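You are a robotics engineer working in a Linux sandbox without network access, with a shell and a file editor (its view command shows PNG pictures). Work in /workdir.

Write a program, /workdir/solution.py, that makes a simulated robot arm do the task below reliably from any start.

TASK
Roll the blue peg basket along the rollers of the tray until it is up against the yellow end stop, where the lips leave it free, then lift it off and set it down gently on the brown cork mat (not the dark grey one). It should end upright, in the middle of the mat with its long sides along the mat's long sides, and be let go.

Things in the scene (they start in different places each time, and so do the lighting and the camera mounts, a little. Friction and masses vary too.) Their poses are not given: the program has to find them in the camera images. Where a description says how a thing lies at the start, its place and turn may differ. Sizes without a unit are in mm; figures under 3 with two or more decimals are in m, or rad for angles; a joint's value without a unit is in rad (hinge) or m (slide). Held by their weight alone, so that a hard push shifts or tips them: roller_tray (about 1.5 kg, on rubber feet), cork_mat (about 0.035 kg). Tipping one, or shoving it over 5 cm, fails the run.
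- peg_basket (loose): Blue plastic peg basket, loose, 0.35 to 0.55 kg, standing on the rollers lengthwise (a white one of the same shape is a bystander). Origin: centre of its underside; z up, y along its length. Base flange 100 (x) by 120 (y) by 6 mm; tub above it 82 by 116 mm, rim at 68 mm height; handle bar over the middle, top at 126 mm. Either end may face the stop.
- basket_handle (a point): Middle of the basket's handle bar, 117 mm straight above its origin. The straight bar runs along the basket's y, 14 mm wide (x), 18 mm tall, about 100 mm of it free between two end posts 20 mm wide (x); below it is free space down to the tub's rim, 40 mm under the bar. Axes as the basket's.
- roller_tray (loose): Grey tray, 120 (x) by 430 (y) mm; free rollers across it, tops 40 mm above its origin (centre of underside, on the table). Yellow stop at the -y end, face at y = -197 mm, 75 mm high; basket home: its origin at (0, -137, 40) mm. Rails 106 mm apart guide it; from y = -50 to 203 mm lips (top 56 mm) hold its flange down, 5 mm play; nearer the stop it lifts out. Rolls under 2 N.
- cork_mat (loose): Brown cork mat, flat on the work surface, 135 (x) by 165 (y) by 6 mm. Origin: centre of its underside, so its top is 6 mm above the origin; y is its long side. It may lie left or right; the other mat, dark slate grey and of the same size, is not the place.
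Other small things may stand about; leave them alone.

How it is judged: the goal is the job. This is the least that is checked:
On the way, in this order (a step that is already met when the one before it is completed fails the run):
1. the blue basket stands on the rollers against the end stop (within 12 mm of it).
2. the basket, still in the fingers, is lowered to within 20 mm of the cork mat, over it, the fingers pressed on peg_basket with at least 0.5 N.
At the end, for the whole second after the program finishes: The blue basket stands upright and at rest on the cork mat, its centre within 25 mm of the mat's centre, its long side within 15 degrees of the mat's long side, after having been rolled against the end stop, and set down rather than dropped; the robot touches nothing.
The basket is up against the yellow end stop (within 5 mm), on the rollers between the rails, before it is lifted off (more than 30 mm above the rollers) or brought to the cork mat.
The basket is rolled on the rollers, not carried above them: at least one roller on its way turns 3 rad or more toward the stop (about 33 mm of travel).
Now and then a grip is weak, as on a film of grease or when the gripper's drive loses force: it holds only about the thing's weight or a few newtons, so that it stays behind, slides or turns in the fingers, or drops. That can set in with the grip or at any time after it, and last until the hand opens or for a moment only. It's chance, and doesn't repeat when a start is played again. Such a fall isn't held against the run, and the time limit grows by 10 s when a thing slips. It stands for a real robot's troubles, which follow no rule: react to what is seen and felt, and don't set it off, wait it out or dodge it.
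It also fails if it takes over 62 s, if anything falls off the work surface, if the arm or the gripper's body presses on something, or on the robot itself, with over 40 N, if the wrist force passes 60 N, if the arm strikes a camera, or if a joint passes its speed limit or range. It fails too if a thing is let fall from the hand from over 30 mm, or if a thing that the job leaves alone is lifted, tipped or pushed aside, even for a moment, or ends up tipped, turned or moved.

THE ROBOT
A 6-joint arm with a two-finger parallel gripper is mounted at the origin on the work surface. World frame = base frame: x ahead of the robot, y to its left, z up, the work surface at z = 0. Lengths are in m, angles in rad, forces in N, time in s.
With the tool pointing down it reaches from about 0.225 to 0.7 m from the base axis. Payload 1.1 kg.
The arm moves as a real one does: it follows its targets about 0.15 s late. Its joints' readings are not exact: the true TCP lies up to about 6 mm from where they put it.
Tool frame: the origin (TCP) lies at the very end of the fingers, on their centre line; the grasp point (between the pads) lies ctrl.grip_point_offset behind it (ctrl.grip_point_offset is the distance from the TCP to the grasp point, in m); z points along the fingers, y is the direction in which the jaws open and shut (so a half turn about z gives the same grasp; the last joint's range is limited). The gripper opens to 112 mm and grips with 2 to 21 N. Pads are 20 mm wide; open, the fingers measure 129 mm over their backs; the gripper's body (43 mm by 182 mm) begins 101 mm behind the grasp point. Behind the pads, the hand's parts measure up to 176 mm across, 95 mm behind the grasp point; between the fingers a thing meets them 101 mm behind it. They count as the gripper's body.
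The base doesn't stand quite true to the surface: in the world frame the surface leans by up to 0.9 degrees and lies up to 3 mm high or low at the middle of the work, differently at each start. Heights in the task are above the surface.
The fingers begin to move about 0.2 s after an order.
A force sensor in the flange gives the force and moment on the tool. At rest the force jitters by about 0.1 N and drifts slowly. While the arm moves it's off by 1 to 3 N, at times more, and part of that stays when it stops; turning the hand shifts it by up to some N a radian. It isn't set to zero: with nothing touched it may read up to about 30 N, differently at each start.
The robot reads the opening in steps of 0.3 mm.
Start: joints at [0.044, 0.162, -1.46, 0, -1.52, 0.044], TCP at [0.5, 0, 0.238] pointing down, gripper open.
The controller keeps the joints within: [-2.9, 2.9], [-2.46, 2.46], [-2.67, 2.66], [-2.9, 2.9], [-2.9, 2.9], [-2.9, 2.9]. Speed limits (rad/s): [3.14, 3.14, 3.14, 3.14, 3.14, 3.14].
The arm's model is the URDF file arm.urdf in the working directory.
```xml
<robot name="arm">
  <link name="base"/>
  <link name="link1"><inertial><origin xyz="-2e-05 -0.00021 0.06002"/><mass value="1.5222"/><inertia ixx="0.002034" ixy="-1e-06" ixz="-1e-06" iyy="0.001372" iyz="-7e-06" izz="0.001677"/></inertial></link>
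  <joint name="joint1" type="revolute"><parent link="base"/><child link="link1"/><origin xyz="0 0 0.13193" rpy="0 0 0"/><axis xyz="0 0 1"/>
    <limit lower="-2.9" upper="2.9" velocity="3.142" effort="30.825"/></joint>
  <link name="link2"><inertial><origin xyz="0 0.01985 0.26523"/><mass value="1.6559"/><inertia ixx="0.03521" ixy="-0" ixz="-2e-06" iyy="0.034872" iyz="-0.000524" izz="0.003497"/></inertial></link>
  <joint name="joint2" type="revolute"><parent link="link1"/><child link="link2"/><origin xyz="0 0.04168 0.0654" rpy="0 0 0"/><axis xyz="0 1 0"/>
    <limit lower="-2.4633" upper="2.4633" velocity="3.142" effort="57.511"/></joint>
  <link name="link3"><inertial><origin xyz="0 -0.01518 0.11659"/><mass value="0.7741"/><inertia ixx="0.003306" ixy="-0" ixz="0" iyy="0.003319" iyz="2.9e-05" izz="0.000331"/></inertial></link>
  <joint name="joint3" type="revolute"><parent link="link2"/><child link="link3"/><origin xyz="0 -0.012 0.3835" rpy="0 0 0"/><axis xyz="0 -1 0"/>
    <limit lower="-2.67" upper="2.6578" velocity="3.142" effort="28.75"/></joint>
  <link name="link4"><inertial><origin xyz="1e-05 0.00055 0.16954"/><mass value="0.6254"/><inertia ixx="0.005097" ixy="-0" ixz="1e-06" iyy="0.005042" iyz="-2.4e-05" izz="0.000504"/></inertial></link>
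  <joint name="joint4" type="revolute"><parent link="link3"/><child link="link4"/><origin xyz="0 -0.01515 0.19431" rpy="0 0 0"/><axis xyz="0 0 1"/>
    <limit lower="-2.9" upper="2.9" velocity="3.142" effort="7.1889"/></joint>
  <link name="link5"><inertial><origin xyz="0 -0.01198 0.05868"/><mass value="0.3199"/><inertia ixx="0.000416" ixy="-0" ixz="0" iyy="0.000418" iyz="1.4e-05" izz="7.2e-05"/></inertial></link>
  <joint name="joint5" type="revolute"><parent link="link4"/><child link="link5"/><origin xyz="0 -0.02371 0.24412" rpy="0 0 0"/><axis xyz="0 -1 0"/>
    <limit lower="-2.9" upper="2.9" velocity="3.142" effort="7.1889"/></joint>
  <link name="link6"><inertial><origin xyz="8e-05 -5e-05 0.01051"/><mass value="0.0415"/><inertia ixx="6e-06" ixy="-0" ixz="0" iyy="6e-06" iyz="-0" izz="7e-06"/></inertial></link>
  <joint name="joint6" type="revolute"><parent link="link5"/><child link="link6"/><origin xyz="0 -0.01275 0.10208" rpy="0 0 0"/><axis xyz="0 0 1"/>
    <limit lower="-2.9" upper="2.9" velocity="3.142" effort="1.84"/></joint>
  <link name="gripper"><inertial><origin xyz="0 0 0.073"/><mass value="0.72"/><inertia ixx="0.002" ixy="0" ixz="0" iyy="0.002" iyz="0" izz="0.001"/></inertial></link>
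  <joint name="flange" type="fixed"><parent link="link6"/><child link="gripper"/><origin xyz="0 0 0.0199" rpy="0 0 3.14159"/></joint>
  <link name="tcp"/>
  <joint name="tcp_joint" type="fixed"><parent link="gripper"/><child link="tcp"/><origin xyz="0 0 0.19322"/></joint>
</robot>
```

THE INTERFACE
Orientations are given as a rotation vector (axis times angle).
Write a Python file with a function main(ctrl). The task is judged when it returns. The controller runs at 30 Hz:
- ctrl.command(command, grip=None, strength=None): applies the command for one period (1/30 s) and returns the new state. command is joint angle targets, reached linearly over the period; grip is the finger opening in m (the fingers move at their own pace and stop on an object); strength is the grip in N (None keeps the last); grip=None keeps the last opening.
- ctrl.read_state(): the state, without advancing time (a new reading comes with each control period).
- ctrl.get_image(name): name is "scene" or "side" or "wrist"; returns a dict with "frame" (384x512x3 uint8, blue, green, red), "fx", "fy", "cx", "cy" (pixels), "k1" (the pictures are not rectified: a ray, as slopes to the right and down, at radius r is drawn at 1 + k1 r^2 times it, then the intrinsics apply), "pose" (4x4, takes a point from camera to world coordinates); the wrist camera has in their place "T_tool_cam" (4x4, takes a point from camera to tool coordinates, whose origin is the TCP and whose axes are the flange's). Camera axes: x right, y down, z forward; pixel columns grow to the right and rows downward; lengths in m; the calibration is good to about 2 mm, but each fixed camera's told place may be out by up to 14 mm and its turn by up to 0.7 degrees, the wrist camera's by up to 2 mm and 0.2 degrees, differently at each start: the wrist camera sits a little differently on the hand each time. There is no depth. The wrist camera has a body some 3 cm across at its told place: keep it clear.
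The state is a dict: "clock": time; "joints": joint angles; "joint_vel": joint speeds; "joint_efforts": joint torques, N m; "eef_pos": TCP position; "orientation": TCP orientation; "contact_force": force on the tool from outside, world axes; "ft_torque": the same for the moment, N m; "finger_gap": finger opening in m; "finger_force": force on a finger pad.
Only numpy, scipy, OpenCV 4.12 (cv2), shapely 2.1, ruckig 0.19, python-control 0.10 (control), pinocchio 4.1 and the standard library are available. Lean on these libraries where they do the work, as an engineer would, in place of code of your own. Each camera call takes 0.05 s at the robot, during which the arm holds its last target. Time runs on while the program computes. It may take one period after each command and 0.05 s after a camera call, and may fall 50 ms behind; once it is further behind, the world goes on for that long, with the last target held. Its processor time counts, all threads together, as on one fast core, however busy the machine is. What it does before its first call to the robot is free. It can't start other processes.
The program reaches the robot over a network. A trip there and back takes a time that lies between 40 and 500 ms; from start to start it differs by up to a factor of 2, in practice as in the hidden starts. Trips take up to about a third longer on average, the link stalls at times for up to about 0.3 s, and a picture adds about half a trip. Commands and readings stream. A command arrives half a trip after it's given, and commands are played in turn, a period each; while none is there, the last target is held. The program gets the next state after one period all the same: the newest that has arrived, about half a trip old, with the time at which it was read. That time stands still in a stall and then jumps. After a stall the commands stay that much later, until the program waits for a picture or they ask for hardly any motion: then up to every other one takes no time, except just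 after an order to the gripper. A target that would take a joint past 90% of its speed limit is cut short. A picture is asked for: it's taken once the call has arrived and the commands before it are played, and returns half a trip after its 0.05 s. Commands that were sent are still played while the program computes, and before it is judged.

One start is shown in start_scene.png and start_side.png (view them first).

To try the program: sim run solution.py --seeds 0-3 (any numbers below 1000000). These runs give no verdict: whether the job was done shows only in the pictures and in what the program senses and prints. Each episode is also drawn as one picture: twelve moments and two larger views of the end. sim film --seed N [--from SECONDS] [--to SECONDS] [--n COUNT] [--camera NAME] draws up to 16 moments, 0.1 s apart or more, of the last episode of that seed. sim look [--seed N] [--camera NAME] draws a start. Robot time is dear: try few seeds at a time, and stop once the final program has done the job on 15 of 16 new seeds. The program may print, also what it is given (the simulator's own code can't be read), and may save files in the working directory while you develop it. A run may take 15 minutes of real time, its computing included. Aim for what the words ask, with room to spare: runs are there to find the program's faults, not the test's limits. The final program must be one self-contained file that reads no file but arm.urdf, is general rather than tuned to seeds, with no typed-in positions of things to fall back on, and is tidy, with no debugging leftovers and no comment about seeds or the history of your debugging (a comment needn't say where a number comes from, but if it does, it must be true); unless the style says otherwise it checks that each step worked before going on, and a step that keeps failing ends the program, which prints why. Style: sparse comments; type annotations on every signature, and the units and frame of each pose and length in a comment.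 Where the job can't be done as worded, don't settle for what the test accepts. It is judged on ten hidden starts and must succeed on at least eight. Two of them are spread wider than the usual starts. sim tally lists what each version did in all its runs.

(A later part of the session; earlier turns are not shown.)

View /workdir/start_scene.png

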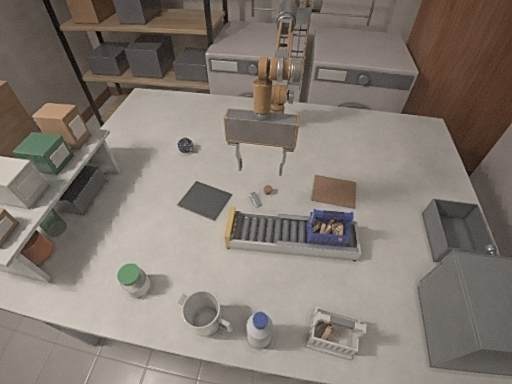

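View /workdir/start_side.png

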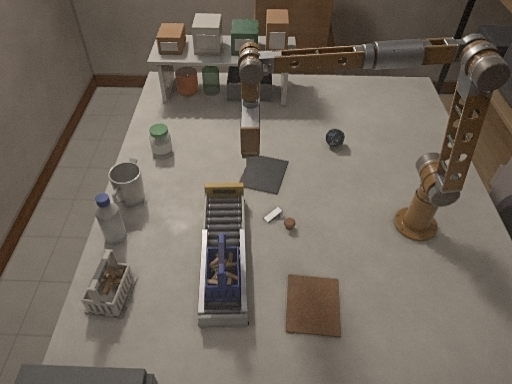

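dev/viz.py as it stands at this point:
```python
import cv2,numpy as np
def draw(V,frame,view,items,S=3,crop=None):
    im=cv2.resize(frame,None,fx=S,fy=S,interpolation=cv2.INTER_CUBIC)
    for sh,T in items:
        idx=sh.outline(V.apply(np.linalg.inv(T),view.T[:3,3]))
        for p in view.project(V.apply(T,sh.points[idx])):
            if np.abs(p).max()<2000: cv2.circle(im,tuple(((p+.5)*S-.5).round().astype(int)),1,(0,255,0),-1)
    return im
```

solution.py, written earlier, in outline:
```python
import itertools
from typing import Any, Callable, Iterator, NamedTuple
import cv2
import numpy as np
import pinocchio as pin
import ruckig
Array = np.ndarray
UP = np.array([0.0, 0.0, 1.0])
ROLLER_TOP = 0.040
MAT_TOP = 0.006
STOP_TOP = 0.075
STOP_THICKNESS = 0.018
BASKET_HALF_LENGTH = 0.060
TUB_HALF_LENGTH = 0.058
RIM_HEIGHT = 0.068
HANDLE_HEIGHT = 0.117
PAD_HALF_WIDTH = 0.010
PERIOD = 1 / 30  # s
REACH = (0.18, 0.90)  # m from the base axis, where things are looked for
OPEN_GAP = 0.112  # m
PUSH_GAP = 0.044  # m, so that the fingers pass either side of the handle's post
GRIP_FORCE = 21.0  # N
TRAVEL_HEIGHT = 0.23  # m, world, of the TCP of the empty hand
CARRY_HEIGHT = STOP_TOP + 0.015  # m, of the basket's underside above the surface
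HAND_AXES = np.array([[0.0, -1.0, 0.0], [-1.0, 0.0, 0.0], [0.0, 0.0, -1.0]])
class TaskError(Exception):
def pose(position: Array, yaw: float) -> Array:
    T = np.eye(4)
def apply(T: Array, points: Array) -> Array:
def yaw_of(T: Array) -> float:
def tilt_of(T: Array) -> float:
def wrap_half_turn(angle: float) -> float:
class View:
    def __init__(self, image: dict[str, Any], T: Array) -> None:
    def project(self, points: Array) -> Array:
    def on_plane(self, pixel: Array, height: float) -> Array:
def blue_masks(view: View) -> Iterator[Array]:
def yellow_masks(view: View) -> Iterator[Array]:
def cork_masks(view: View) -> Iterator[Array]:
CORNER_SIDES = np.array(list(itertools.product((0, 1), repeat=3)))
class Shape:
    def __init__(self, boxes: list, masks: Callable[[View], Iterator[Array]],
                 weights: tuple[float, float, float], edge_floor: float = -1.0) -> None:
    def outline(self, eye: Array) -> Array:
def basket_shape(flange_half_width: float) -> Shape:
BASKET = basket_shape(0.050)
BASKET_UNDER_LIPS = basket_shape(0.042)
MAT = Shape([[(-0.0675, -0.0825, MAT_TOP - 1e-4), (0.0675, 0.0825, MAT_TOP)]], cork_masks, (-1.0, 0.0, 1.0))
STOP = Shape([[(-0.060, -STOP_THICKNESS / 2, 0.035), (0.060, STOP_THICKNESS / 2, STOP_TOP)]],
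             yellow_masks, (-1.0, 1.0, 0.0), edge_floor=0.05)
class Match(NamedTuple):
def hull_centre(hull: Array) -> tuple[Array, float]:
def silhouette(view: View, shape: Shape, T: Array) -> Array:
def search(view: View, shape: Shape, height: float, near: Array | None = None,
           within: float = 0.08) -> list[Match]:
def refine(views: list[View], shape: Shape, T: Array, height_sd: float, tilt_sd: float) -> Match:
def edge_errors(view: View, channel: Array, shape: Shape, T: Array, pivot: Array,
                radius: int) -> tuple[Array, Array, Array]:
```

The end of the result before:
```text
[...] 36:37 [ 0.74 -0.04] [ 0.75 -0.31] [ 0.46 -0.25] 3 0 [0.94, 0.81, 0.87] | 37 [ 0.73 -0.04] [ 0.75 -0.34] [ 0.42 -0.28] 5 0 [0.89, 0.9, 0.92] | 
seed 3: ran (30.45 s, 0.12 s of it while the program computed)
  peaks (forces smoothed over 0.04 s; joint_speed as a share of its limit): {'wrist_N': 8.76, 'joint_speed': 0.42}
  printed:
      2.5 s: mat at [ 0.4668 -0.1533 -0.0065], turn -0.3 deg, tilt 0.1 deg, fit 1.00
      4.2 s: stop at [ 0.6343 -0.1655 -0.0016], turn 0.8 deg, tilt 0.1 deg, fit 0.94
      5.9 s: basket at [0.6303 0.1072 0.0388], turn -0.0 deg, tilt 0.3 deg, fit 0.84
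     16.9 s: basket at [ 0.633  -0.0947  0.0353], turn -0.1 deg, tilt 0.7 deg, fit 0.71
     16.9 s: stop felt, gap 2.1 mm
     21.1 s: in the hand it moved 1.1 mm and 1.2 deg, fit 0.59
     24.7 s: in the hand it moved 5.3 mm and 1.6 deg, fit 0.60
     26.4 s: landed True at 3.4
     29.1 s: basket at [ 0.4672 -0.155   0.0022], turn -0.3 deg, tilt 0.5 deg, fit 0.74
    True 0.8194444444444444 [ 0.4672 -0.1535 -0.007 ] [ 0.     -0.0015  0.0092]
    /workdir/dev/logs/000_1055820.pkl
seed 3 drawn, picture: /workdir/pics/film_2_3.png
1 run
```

```bash
cd /workdir; cat > dev/plot.py <<'E'
import sys,pickle,glob;sys.path.insert(0,'.');sys.path.insert(0,'dev')
import solution as V,numpy as np,cv2,pinocchio as pin
ims,log=pickle.load(open(glob.glob(f'dev/logs/{int(sys.argv[1]):03d}_*')[0],'rb'))
t0,t1=(float(sys.argv[2]),float(sys.argv[3])) if len(sys.argv)>2 else (0,99)
log=[l for l in log if t0<=l[2]['clock']<=t1]
M=pin.buildModelFromUrdf('arm.urdf');D=M.createData()
def fk(q):pin.framesForwardKinematics(M,D,q);return D.oMf[M.getFrameId('tcp')].translation.copy()
t=np.array([l[2]['clock'] for l in log]);g=lambda k:np.array([l[2][k] for l in log])
F=g('contact_force');P=g('eef_pos');C=np.array([fk(l[0]) for l in log])
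rows=[('force xyz',F-F[0]),('pos',P-P[0]),('cmd-pos mm',np.clip((C-P)*1e3,-8,8)),('gap mm, fforce',np.c_[np.minimum(g('finger_gap')*1e3,25),g('finger_force')]),('torque',g('ft_torque')-g('ft_torque')[0])]
W,H=1800,230;im=np.full((H*len(rows),W,3),255,'u1')
X=lambda x:(60+(x-t[0])/(t[-1]-t[0])*(W-70))
for k,(n,a) in enumerate(rows):
    lo,hi=a.min(),a.max();Y=lambda y:k*H+H-15-(y-lo)/(hi-lo+1e-9)*(H-30)
    for v in np.linspace(lo,hi,6):cv2.line(im,(60,int(Y(v))),(W,int(Y(v))),(225,)*3);cv2.putText(im,f'{v:.3g}',(0,int(Y(v))),0,.45,0)
    for s in range(int(t[0])+1,int(t[-1])+1):cv2.line(im,(int(X(s)),k*H),(int(X(s)),k*H+H),(225,)*3);cv2.putText(im,str(s),(int(X(s)),k*H+H-2),0,.4,0)
    for j in range(a.shape[1]):cv2.polylines(im,[np.c_[X(t),Y(a[:,j])].astype('i4')],0,[(0,0,255),(0,160,0),(255,0,0)][j])
    cv2.putText(im,n,(70,k*H+14),0,.5,0)
cv2.imwrite('dev/a.png',im)
w=[cv2.resize(i['frame'],None,fx=1.3,fy=1.3,interpolation=cv2.INTER_CUBIC) for n,i,s in ims if t0<=s['clock']<=t1 and (n=='wrist' or s['clock']>3)][:12]
w+=[w[0]*0]*(-len(w)%3)
cv2.imwrite('dev/b.png',np.vstack([np.hstack(w[i:i+3]) for i in range(0,len(w),3)]))
E
python3 dev/plot.py 0
```

View /workdir/dev/a.png

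View /workdir/dev/b.png

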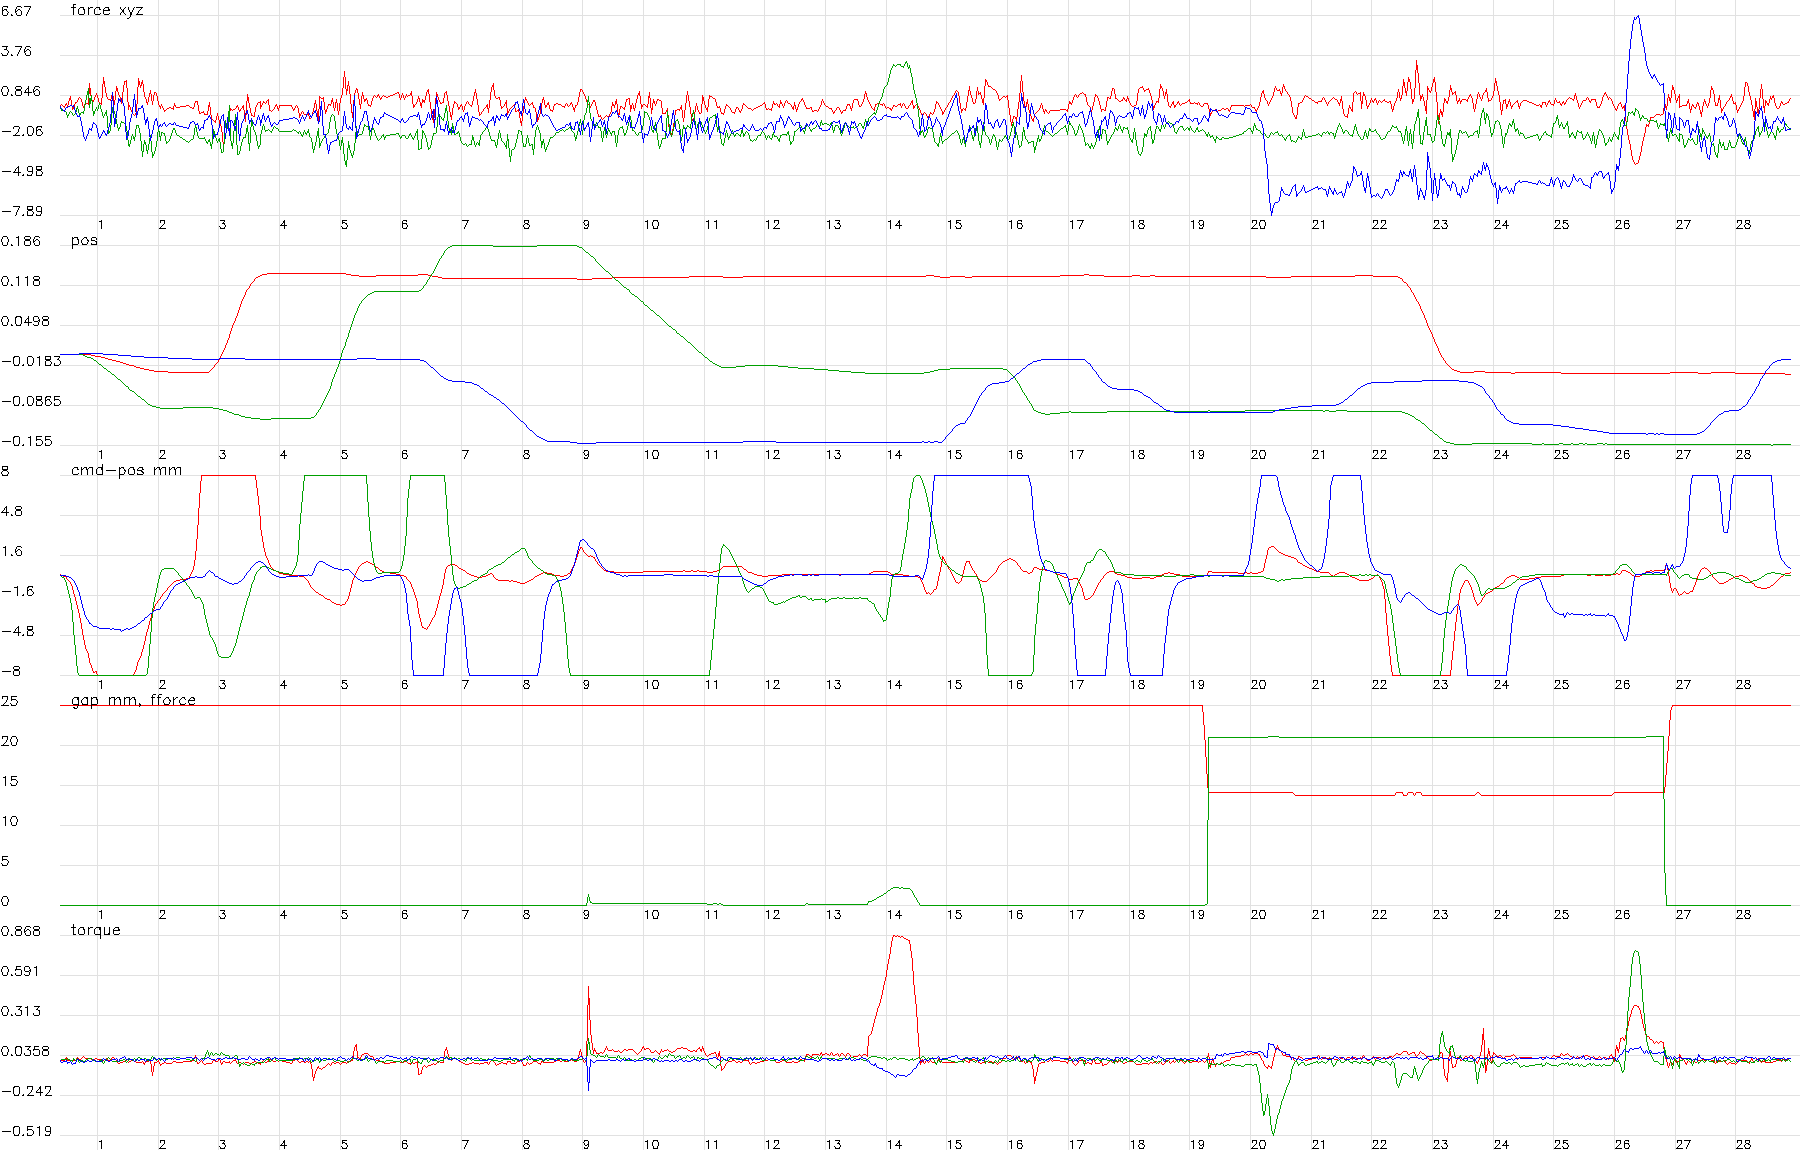

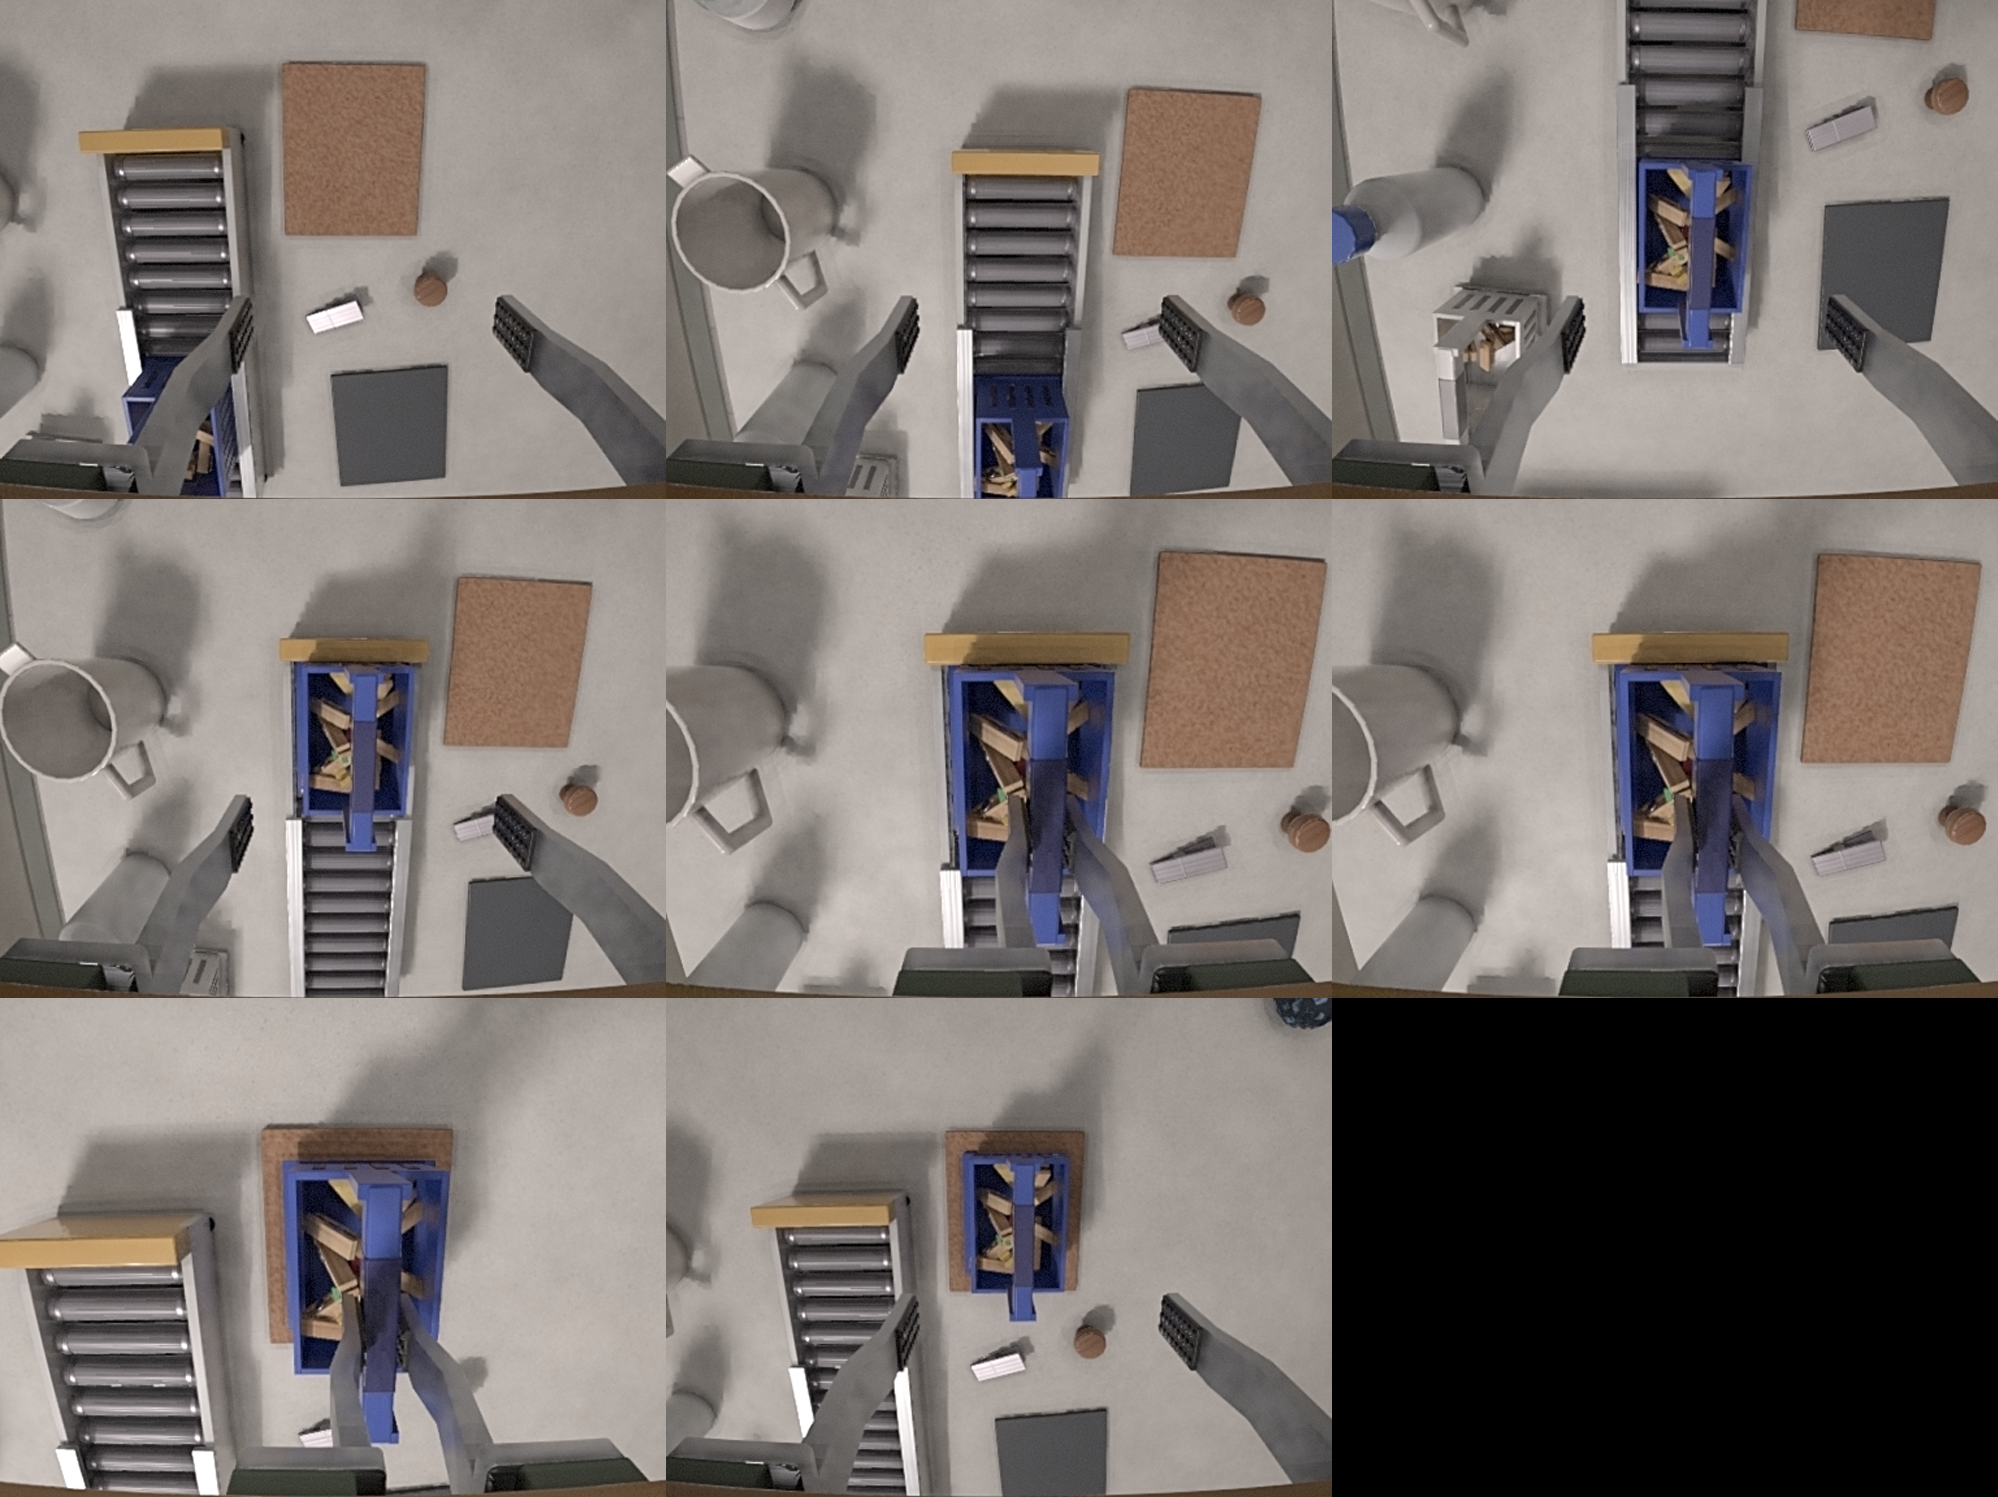

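```bash
cd /workdir; cat > dev/t5.py <<'E'
import sys,pickle,glob;sys.path.insert(0,'.');sys.path.insert(0,'dev')
import solution as V,numpy as np,cv2,pinocchio as pin
from viz import draw
np.set_printoptions(precision=4,suppress=True,linewidth=200)
ims,log=pickle.load(open(glob.glob(f'dev/logs/000_*')[0],'rb'))
out=[];out2=[]
for k in (5,6,7,8):
    n,i,s=ims[k];T=np.eye(4);T[:3,:3]=pin.exp3(np.array(s['orientation']));T[:3,3]=s['eef_pos'];v=V.View(i,T@i['T_tool_cam'])
    B=T@np.linalg.inv(V.hand_at(np.eye(4),0,.1035 if k>5 else .193))
    r=V.refine([v],V.BASKET,B,.02,.2);L=np.linalg.inv(B)@r.T;print(V.apply(L,.117*V.UP),np.degrees(pin.log3(L[:3,:3])),r.score)
    out.append(draw(V,i['frame'],v,[(V.BASKET,r.T)],4)[380:1400,800:1440])
    c=v.bgr@V.BASKET.weights;out2.append(cv2.cvtColor(cv2.resize(np.clip(c*400+60,0,255).astype('u1'),None,fx=4,fy=4,interpolation=2)[380:1400,800:1440],8))
cv2.imwrite('dev/a.png',np.vstack([np.hstack([out[0],out[1],out[3]]),np.hstack([out2[0],out2[1],out2[3]])]))
E
python3 dev/t5.py
```

View /workdir/dev/a.png

```text
[-0.0014 -0.0011  0.1179] [ 2.3083 -0.6902 -0.7861] 0.7123287671232876
[-0.0012 -0.0037  0.1177] [ 1.5528 -0.7261 -0.0123] 0.5972850678733032
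[-0.0012 -0.0027  0.1179] [ 0.4004 -0.6636  0.1197] 0.581081081081081
[-0.001  -0.0028  0.1179] [-0.116  -0.6563  0.1248] 0.6081081081081081
```

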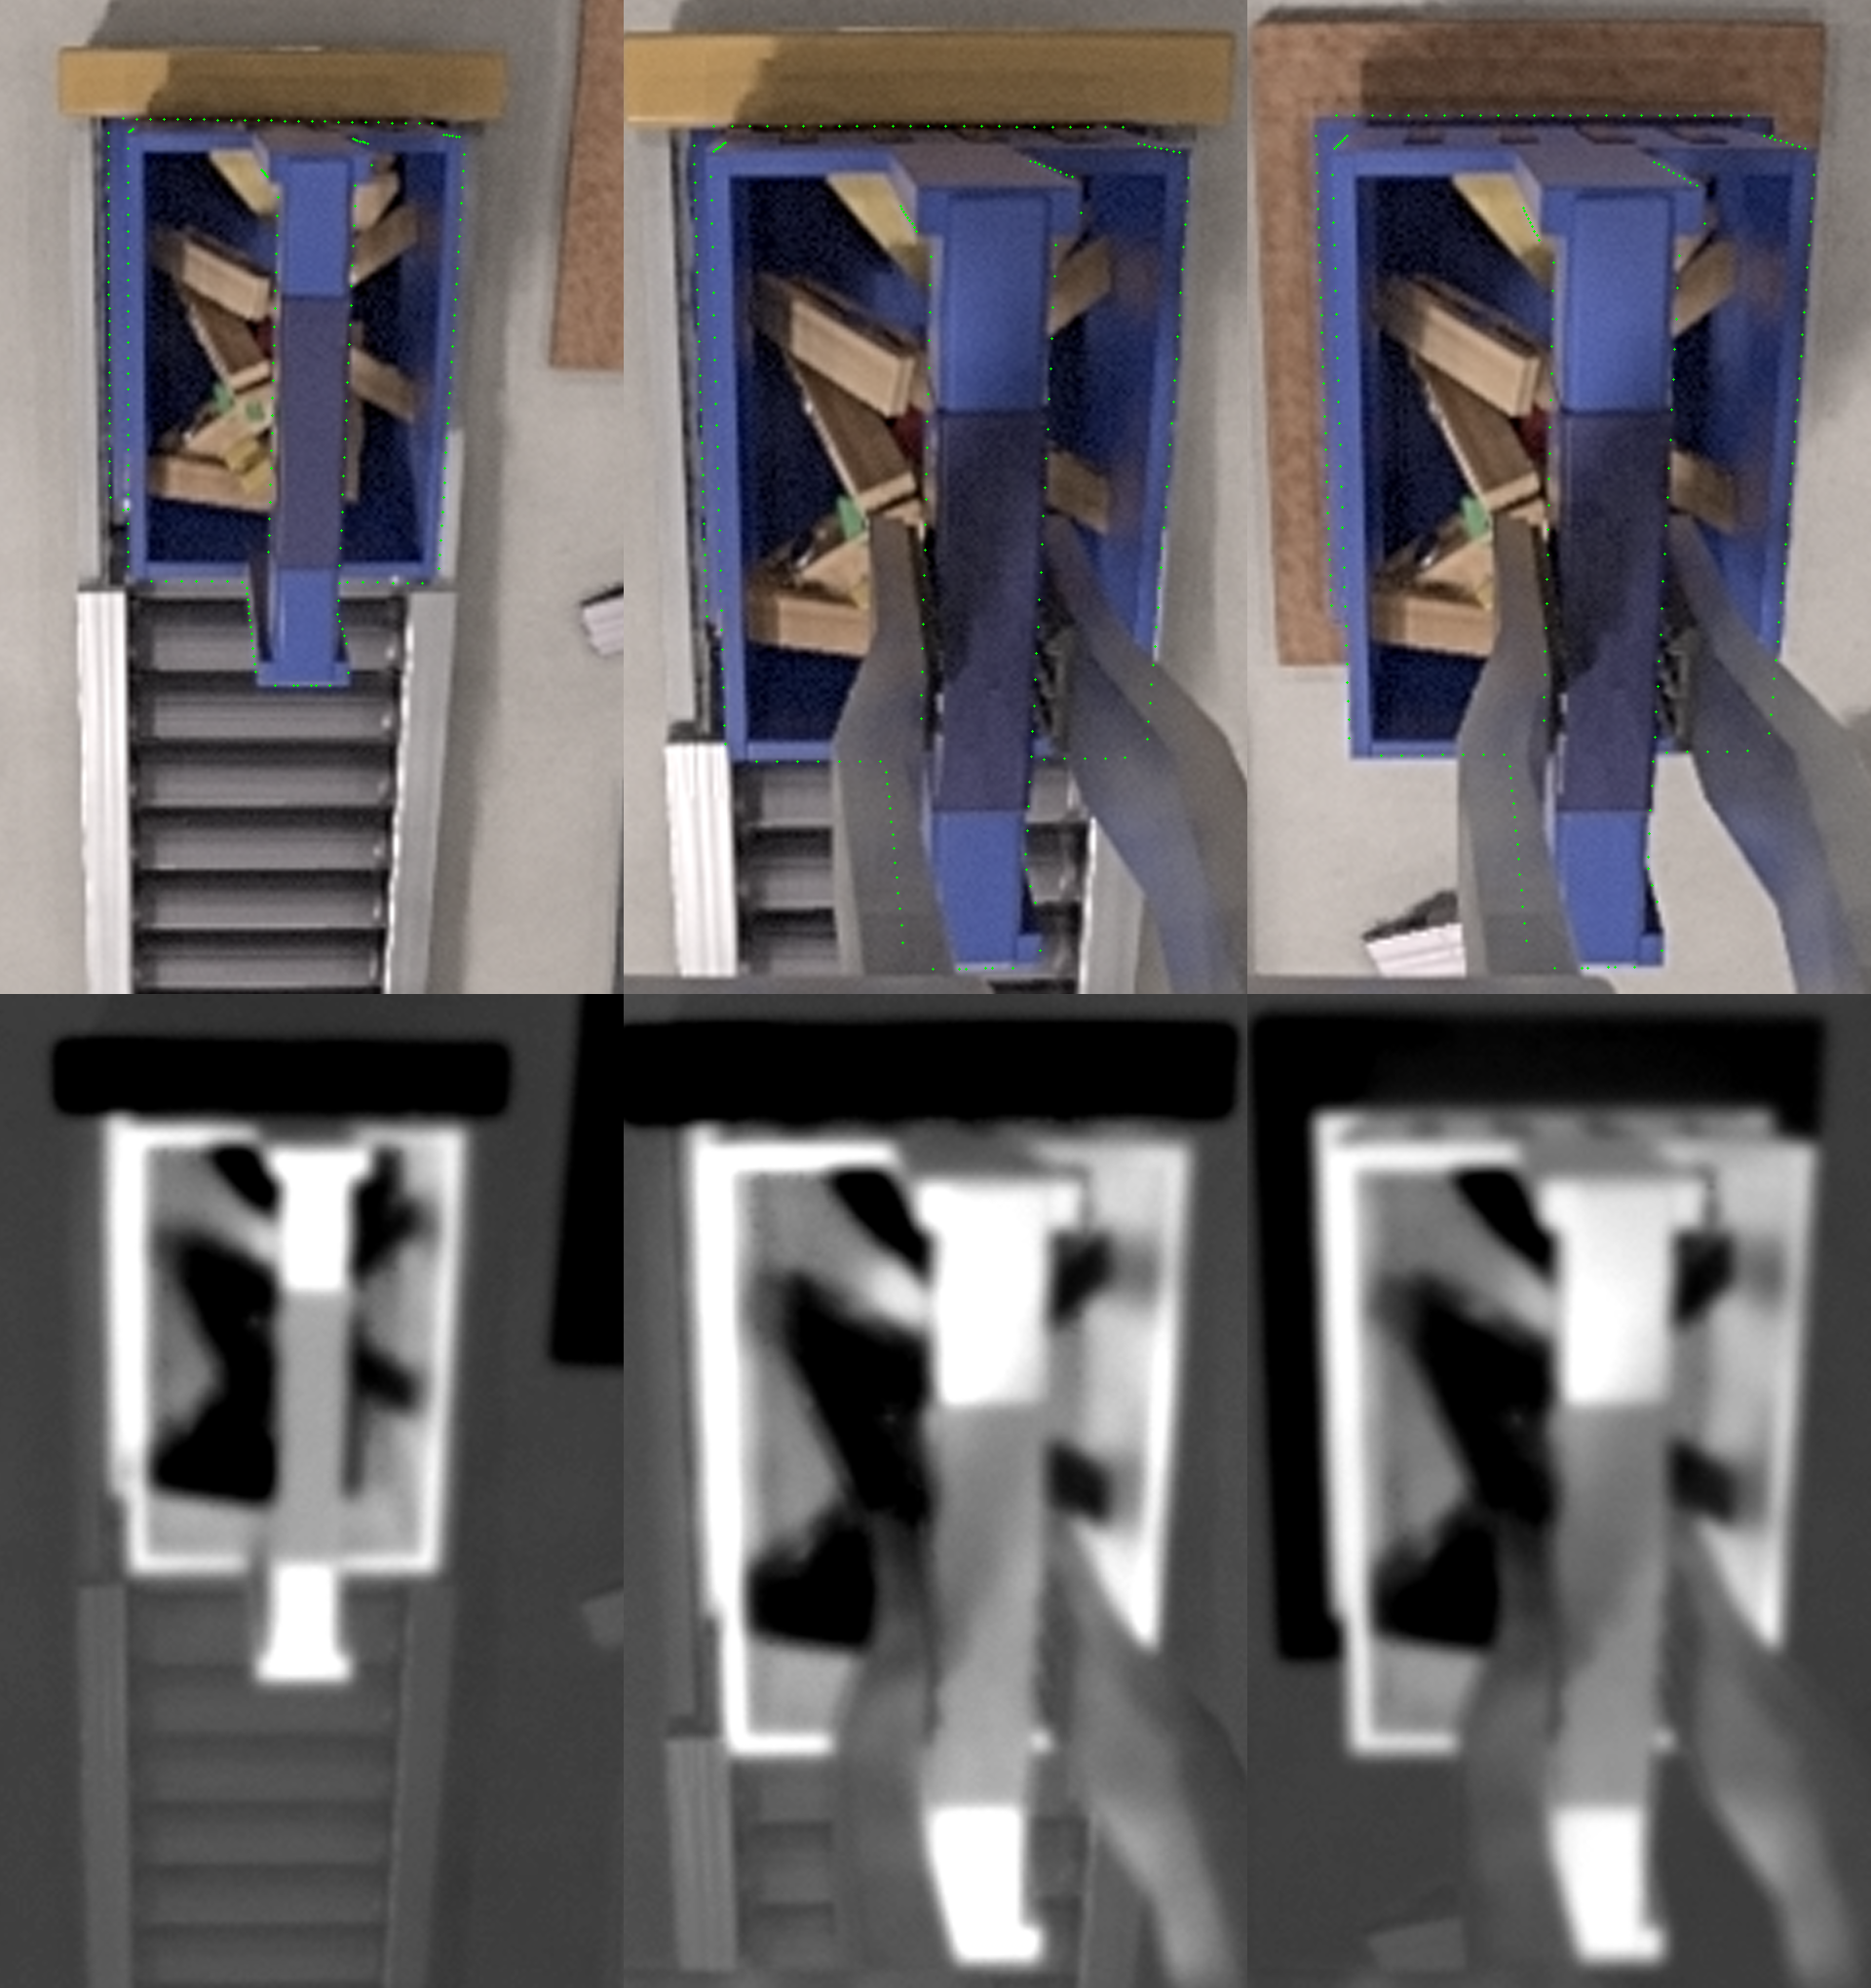

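```bash
cd /workdir; cat > dev/t6.py <<'E'
import sys,pickle,glob;sys.path.insert(0,'.');sys.path.insert(0,'dev')
import solution as V,numpy as np,cv2,pinocchio as pin
from scipy.ndimage import map_coordinates as mc
from scipy.signal import find_peaks
ims,log=pickle.load(open(glob.glob(f'dev/logs/000_*')[0],'rb'))
for k in (4,5,7,8,9):
    n,i,s=ims[k];T=np.eye(4);T[:3,:3]=pin.exp3(np.array(s['orientation']));T[:3,3]=s['eef_pos'];v=V.View(i,T@i['T_tool_cam'])
    B=T@np.linalg.inv(V.hand_at(np.eye(4),0,{4:.191,5:.193,9:.229}.get(k,.1035)))
    B=V.refine([v],V.BASKET if k>4 else V.BASKET_UNDER_LIPS,B,.02,.005).T
    c=v.bgr@V.BASKET.weights;t=np.arange(-.07,.07,.0001)
    for nm,P in(('bar y',np.c_[0*t,t,0*t+.126]),('rim y',np.c_[0*t+.03,t,0*t+.068]),('rim x',np.c_[t,0*t-.045,0*t+.068]),('bar x',np.c_[t,0*t-.04,0*t+.126])):
        p=v.project(V.apply(B,P));g=np.abs(np.gradient(mc(c,p[:,::-1].T,order=3)));pk=find_peaks(g,height=g.max()*.2,distance=15)[0]
        print(k,nm,(t[pk]*1e3).round(1))
    if k==5:
      c=v.bgr@V.STOP.weights;S=V.refine([v],V.STOP,V.pose(np.array([.634,-.166,-.002]),0),.005,.005).T;print(S[:3,3])
      for P in(np.c_[0*t,t,0*t+.075],np.c_[t,0*t,0*t+.075]):
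        p=v.project(V.apply(S,P));g=np.abs(np.gradient(mc(c,p[:,::-1].T,order=3)));pk=find_peaks(g,height=g.max()*.3,distance=15)[0];print('stop',(t[pk]*1e3).round(1))
E
python3 dev/t6.py
```

```text
4 bar y [-66.6 -63.9 -62.1 -59.1 -30.9  29.2  55.8]
4 rim y [-65.4 -63.4 -59.  -54.4 -38.4 -35.9 -33.8 -19.6 -16.3 -12.2  12.9  16.
  19.   22.9  26.5  34.   36.2  50.7  52.8  57.9  62.5]
4 rim x [-43.5 -41.1 -35.6 -25.7 -15.    3.1  12.3  15.8  17.7  36.1  41.4]
4 bar x [-28.  -24.6 -17.1 -15.5  -7.4   5.4  15.1  16.7  18.2  19.8  34.4  38.4
  40.3]
5 bar y [-68.  -66.4 -59.7 -31.6  29.1  56.7]
5 rim y [-67.1 -60.7 -55.1 -36.  -34.2  14.3  16.5  18.7  20.8  34.   52.4  58.2
  62.9]
5 rim x [-66.8 -40.5 -35.4 -26.2 -24.  -12.8   4.   13.   15.6  34.1  37.5  46.9
  49.7]
5 bar x [-50.  -48.5 -28.6 -24.3 -16.7  -6.3   6.7  13.7  15.8  19.   34.8  41.7]
[ 0.63458819 -0.16579081 -0.00425185]
stop [-10.5  -8.4   6.6   8.6  10.4  13.7  17.9  19.5  26.3  33.8  36.9  39.1
  42.1  49.8  53.   55.4  57.6]
stop [-60.8 -59.1  30.7  32.9  59.1  60.6]
7 bar y [-67.6 -59.7 -31.   29.6  31.4  55.2  57. ]
7 rim y [-65.7 -63.1 -61.2 -59.3 -54.5 -37.4 -22.1  11.2  13.6  15.8  31.8  34.7
  36.3  53.4  57.8  67.8]
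7 rim x [-54.9 -41.2 -29.1 -27.6 -25.1 -21.8 -18.5 -15.7   2.    6.4  11.8  14.4
  31.9  33.7  37.   43.3]
7 bar x [-33.4 -23.9 -20.9 -11.5  -8.9  -6.9   7.5  10.8  16.7  26.   27.5  29.8
  32.4  36.8]
8 bar y [-67.1 -63.4 -58.9 -57.2 -30.   -0.2   1.3  29.9  57.1]
8 rim y [-64.2 -62.5 -58.3 -53.7 -36.  -33.4 -24.1  12.5  14.   15.7  21.   22.8
  33.9  37.1  53.4  57.7]
8 rim x [-40.8 -25.2 -21.9   6.2  14.8  33.4  36.5  43.2  53.2]
8 bar x [-23.6 -12.1  -6.6   6.2  10.7  29.3  32.3  36.8  44.2]
9 bar y [-65.1 -61.3 -58.  -32.8 -30.3  27.4  29.2  56.2]
9 rim y [-63.5 -61.4 -53.4 -35.6 -32.6 -20.1 -17.4  15.2  18.2  20.4  22.7  26.9
  34.6  36.8  53.1  59.1  61.6]
9 rim x [-51.9 -40.7 -29.3 -27.5 -25.7 -23.2 -12.7   4.3  13.9  16.6  18.6  36.
  46.1  58.8  60.6]
9 bar x [-39.  -30.6 -26.1 -23.4 -21.1 -18.9  -7.   -3.    6.9  33.4  41.1  52.9]
```

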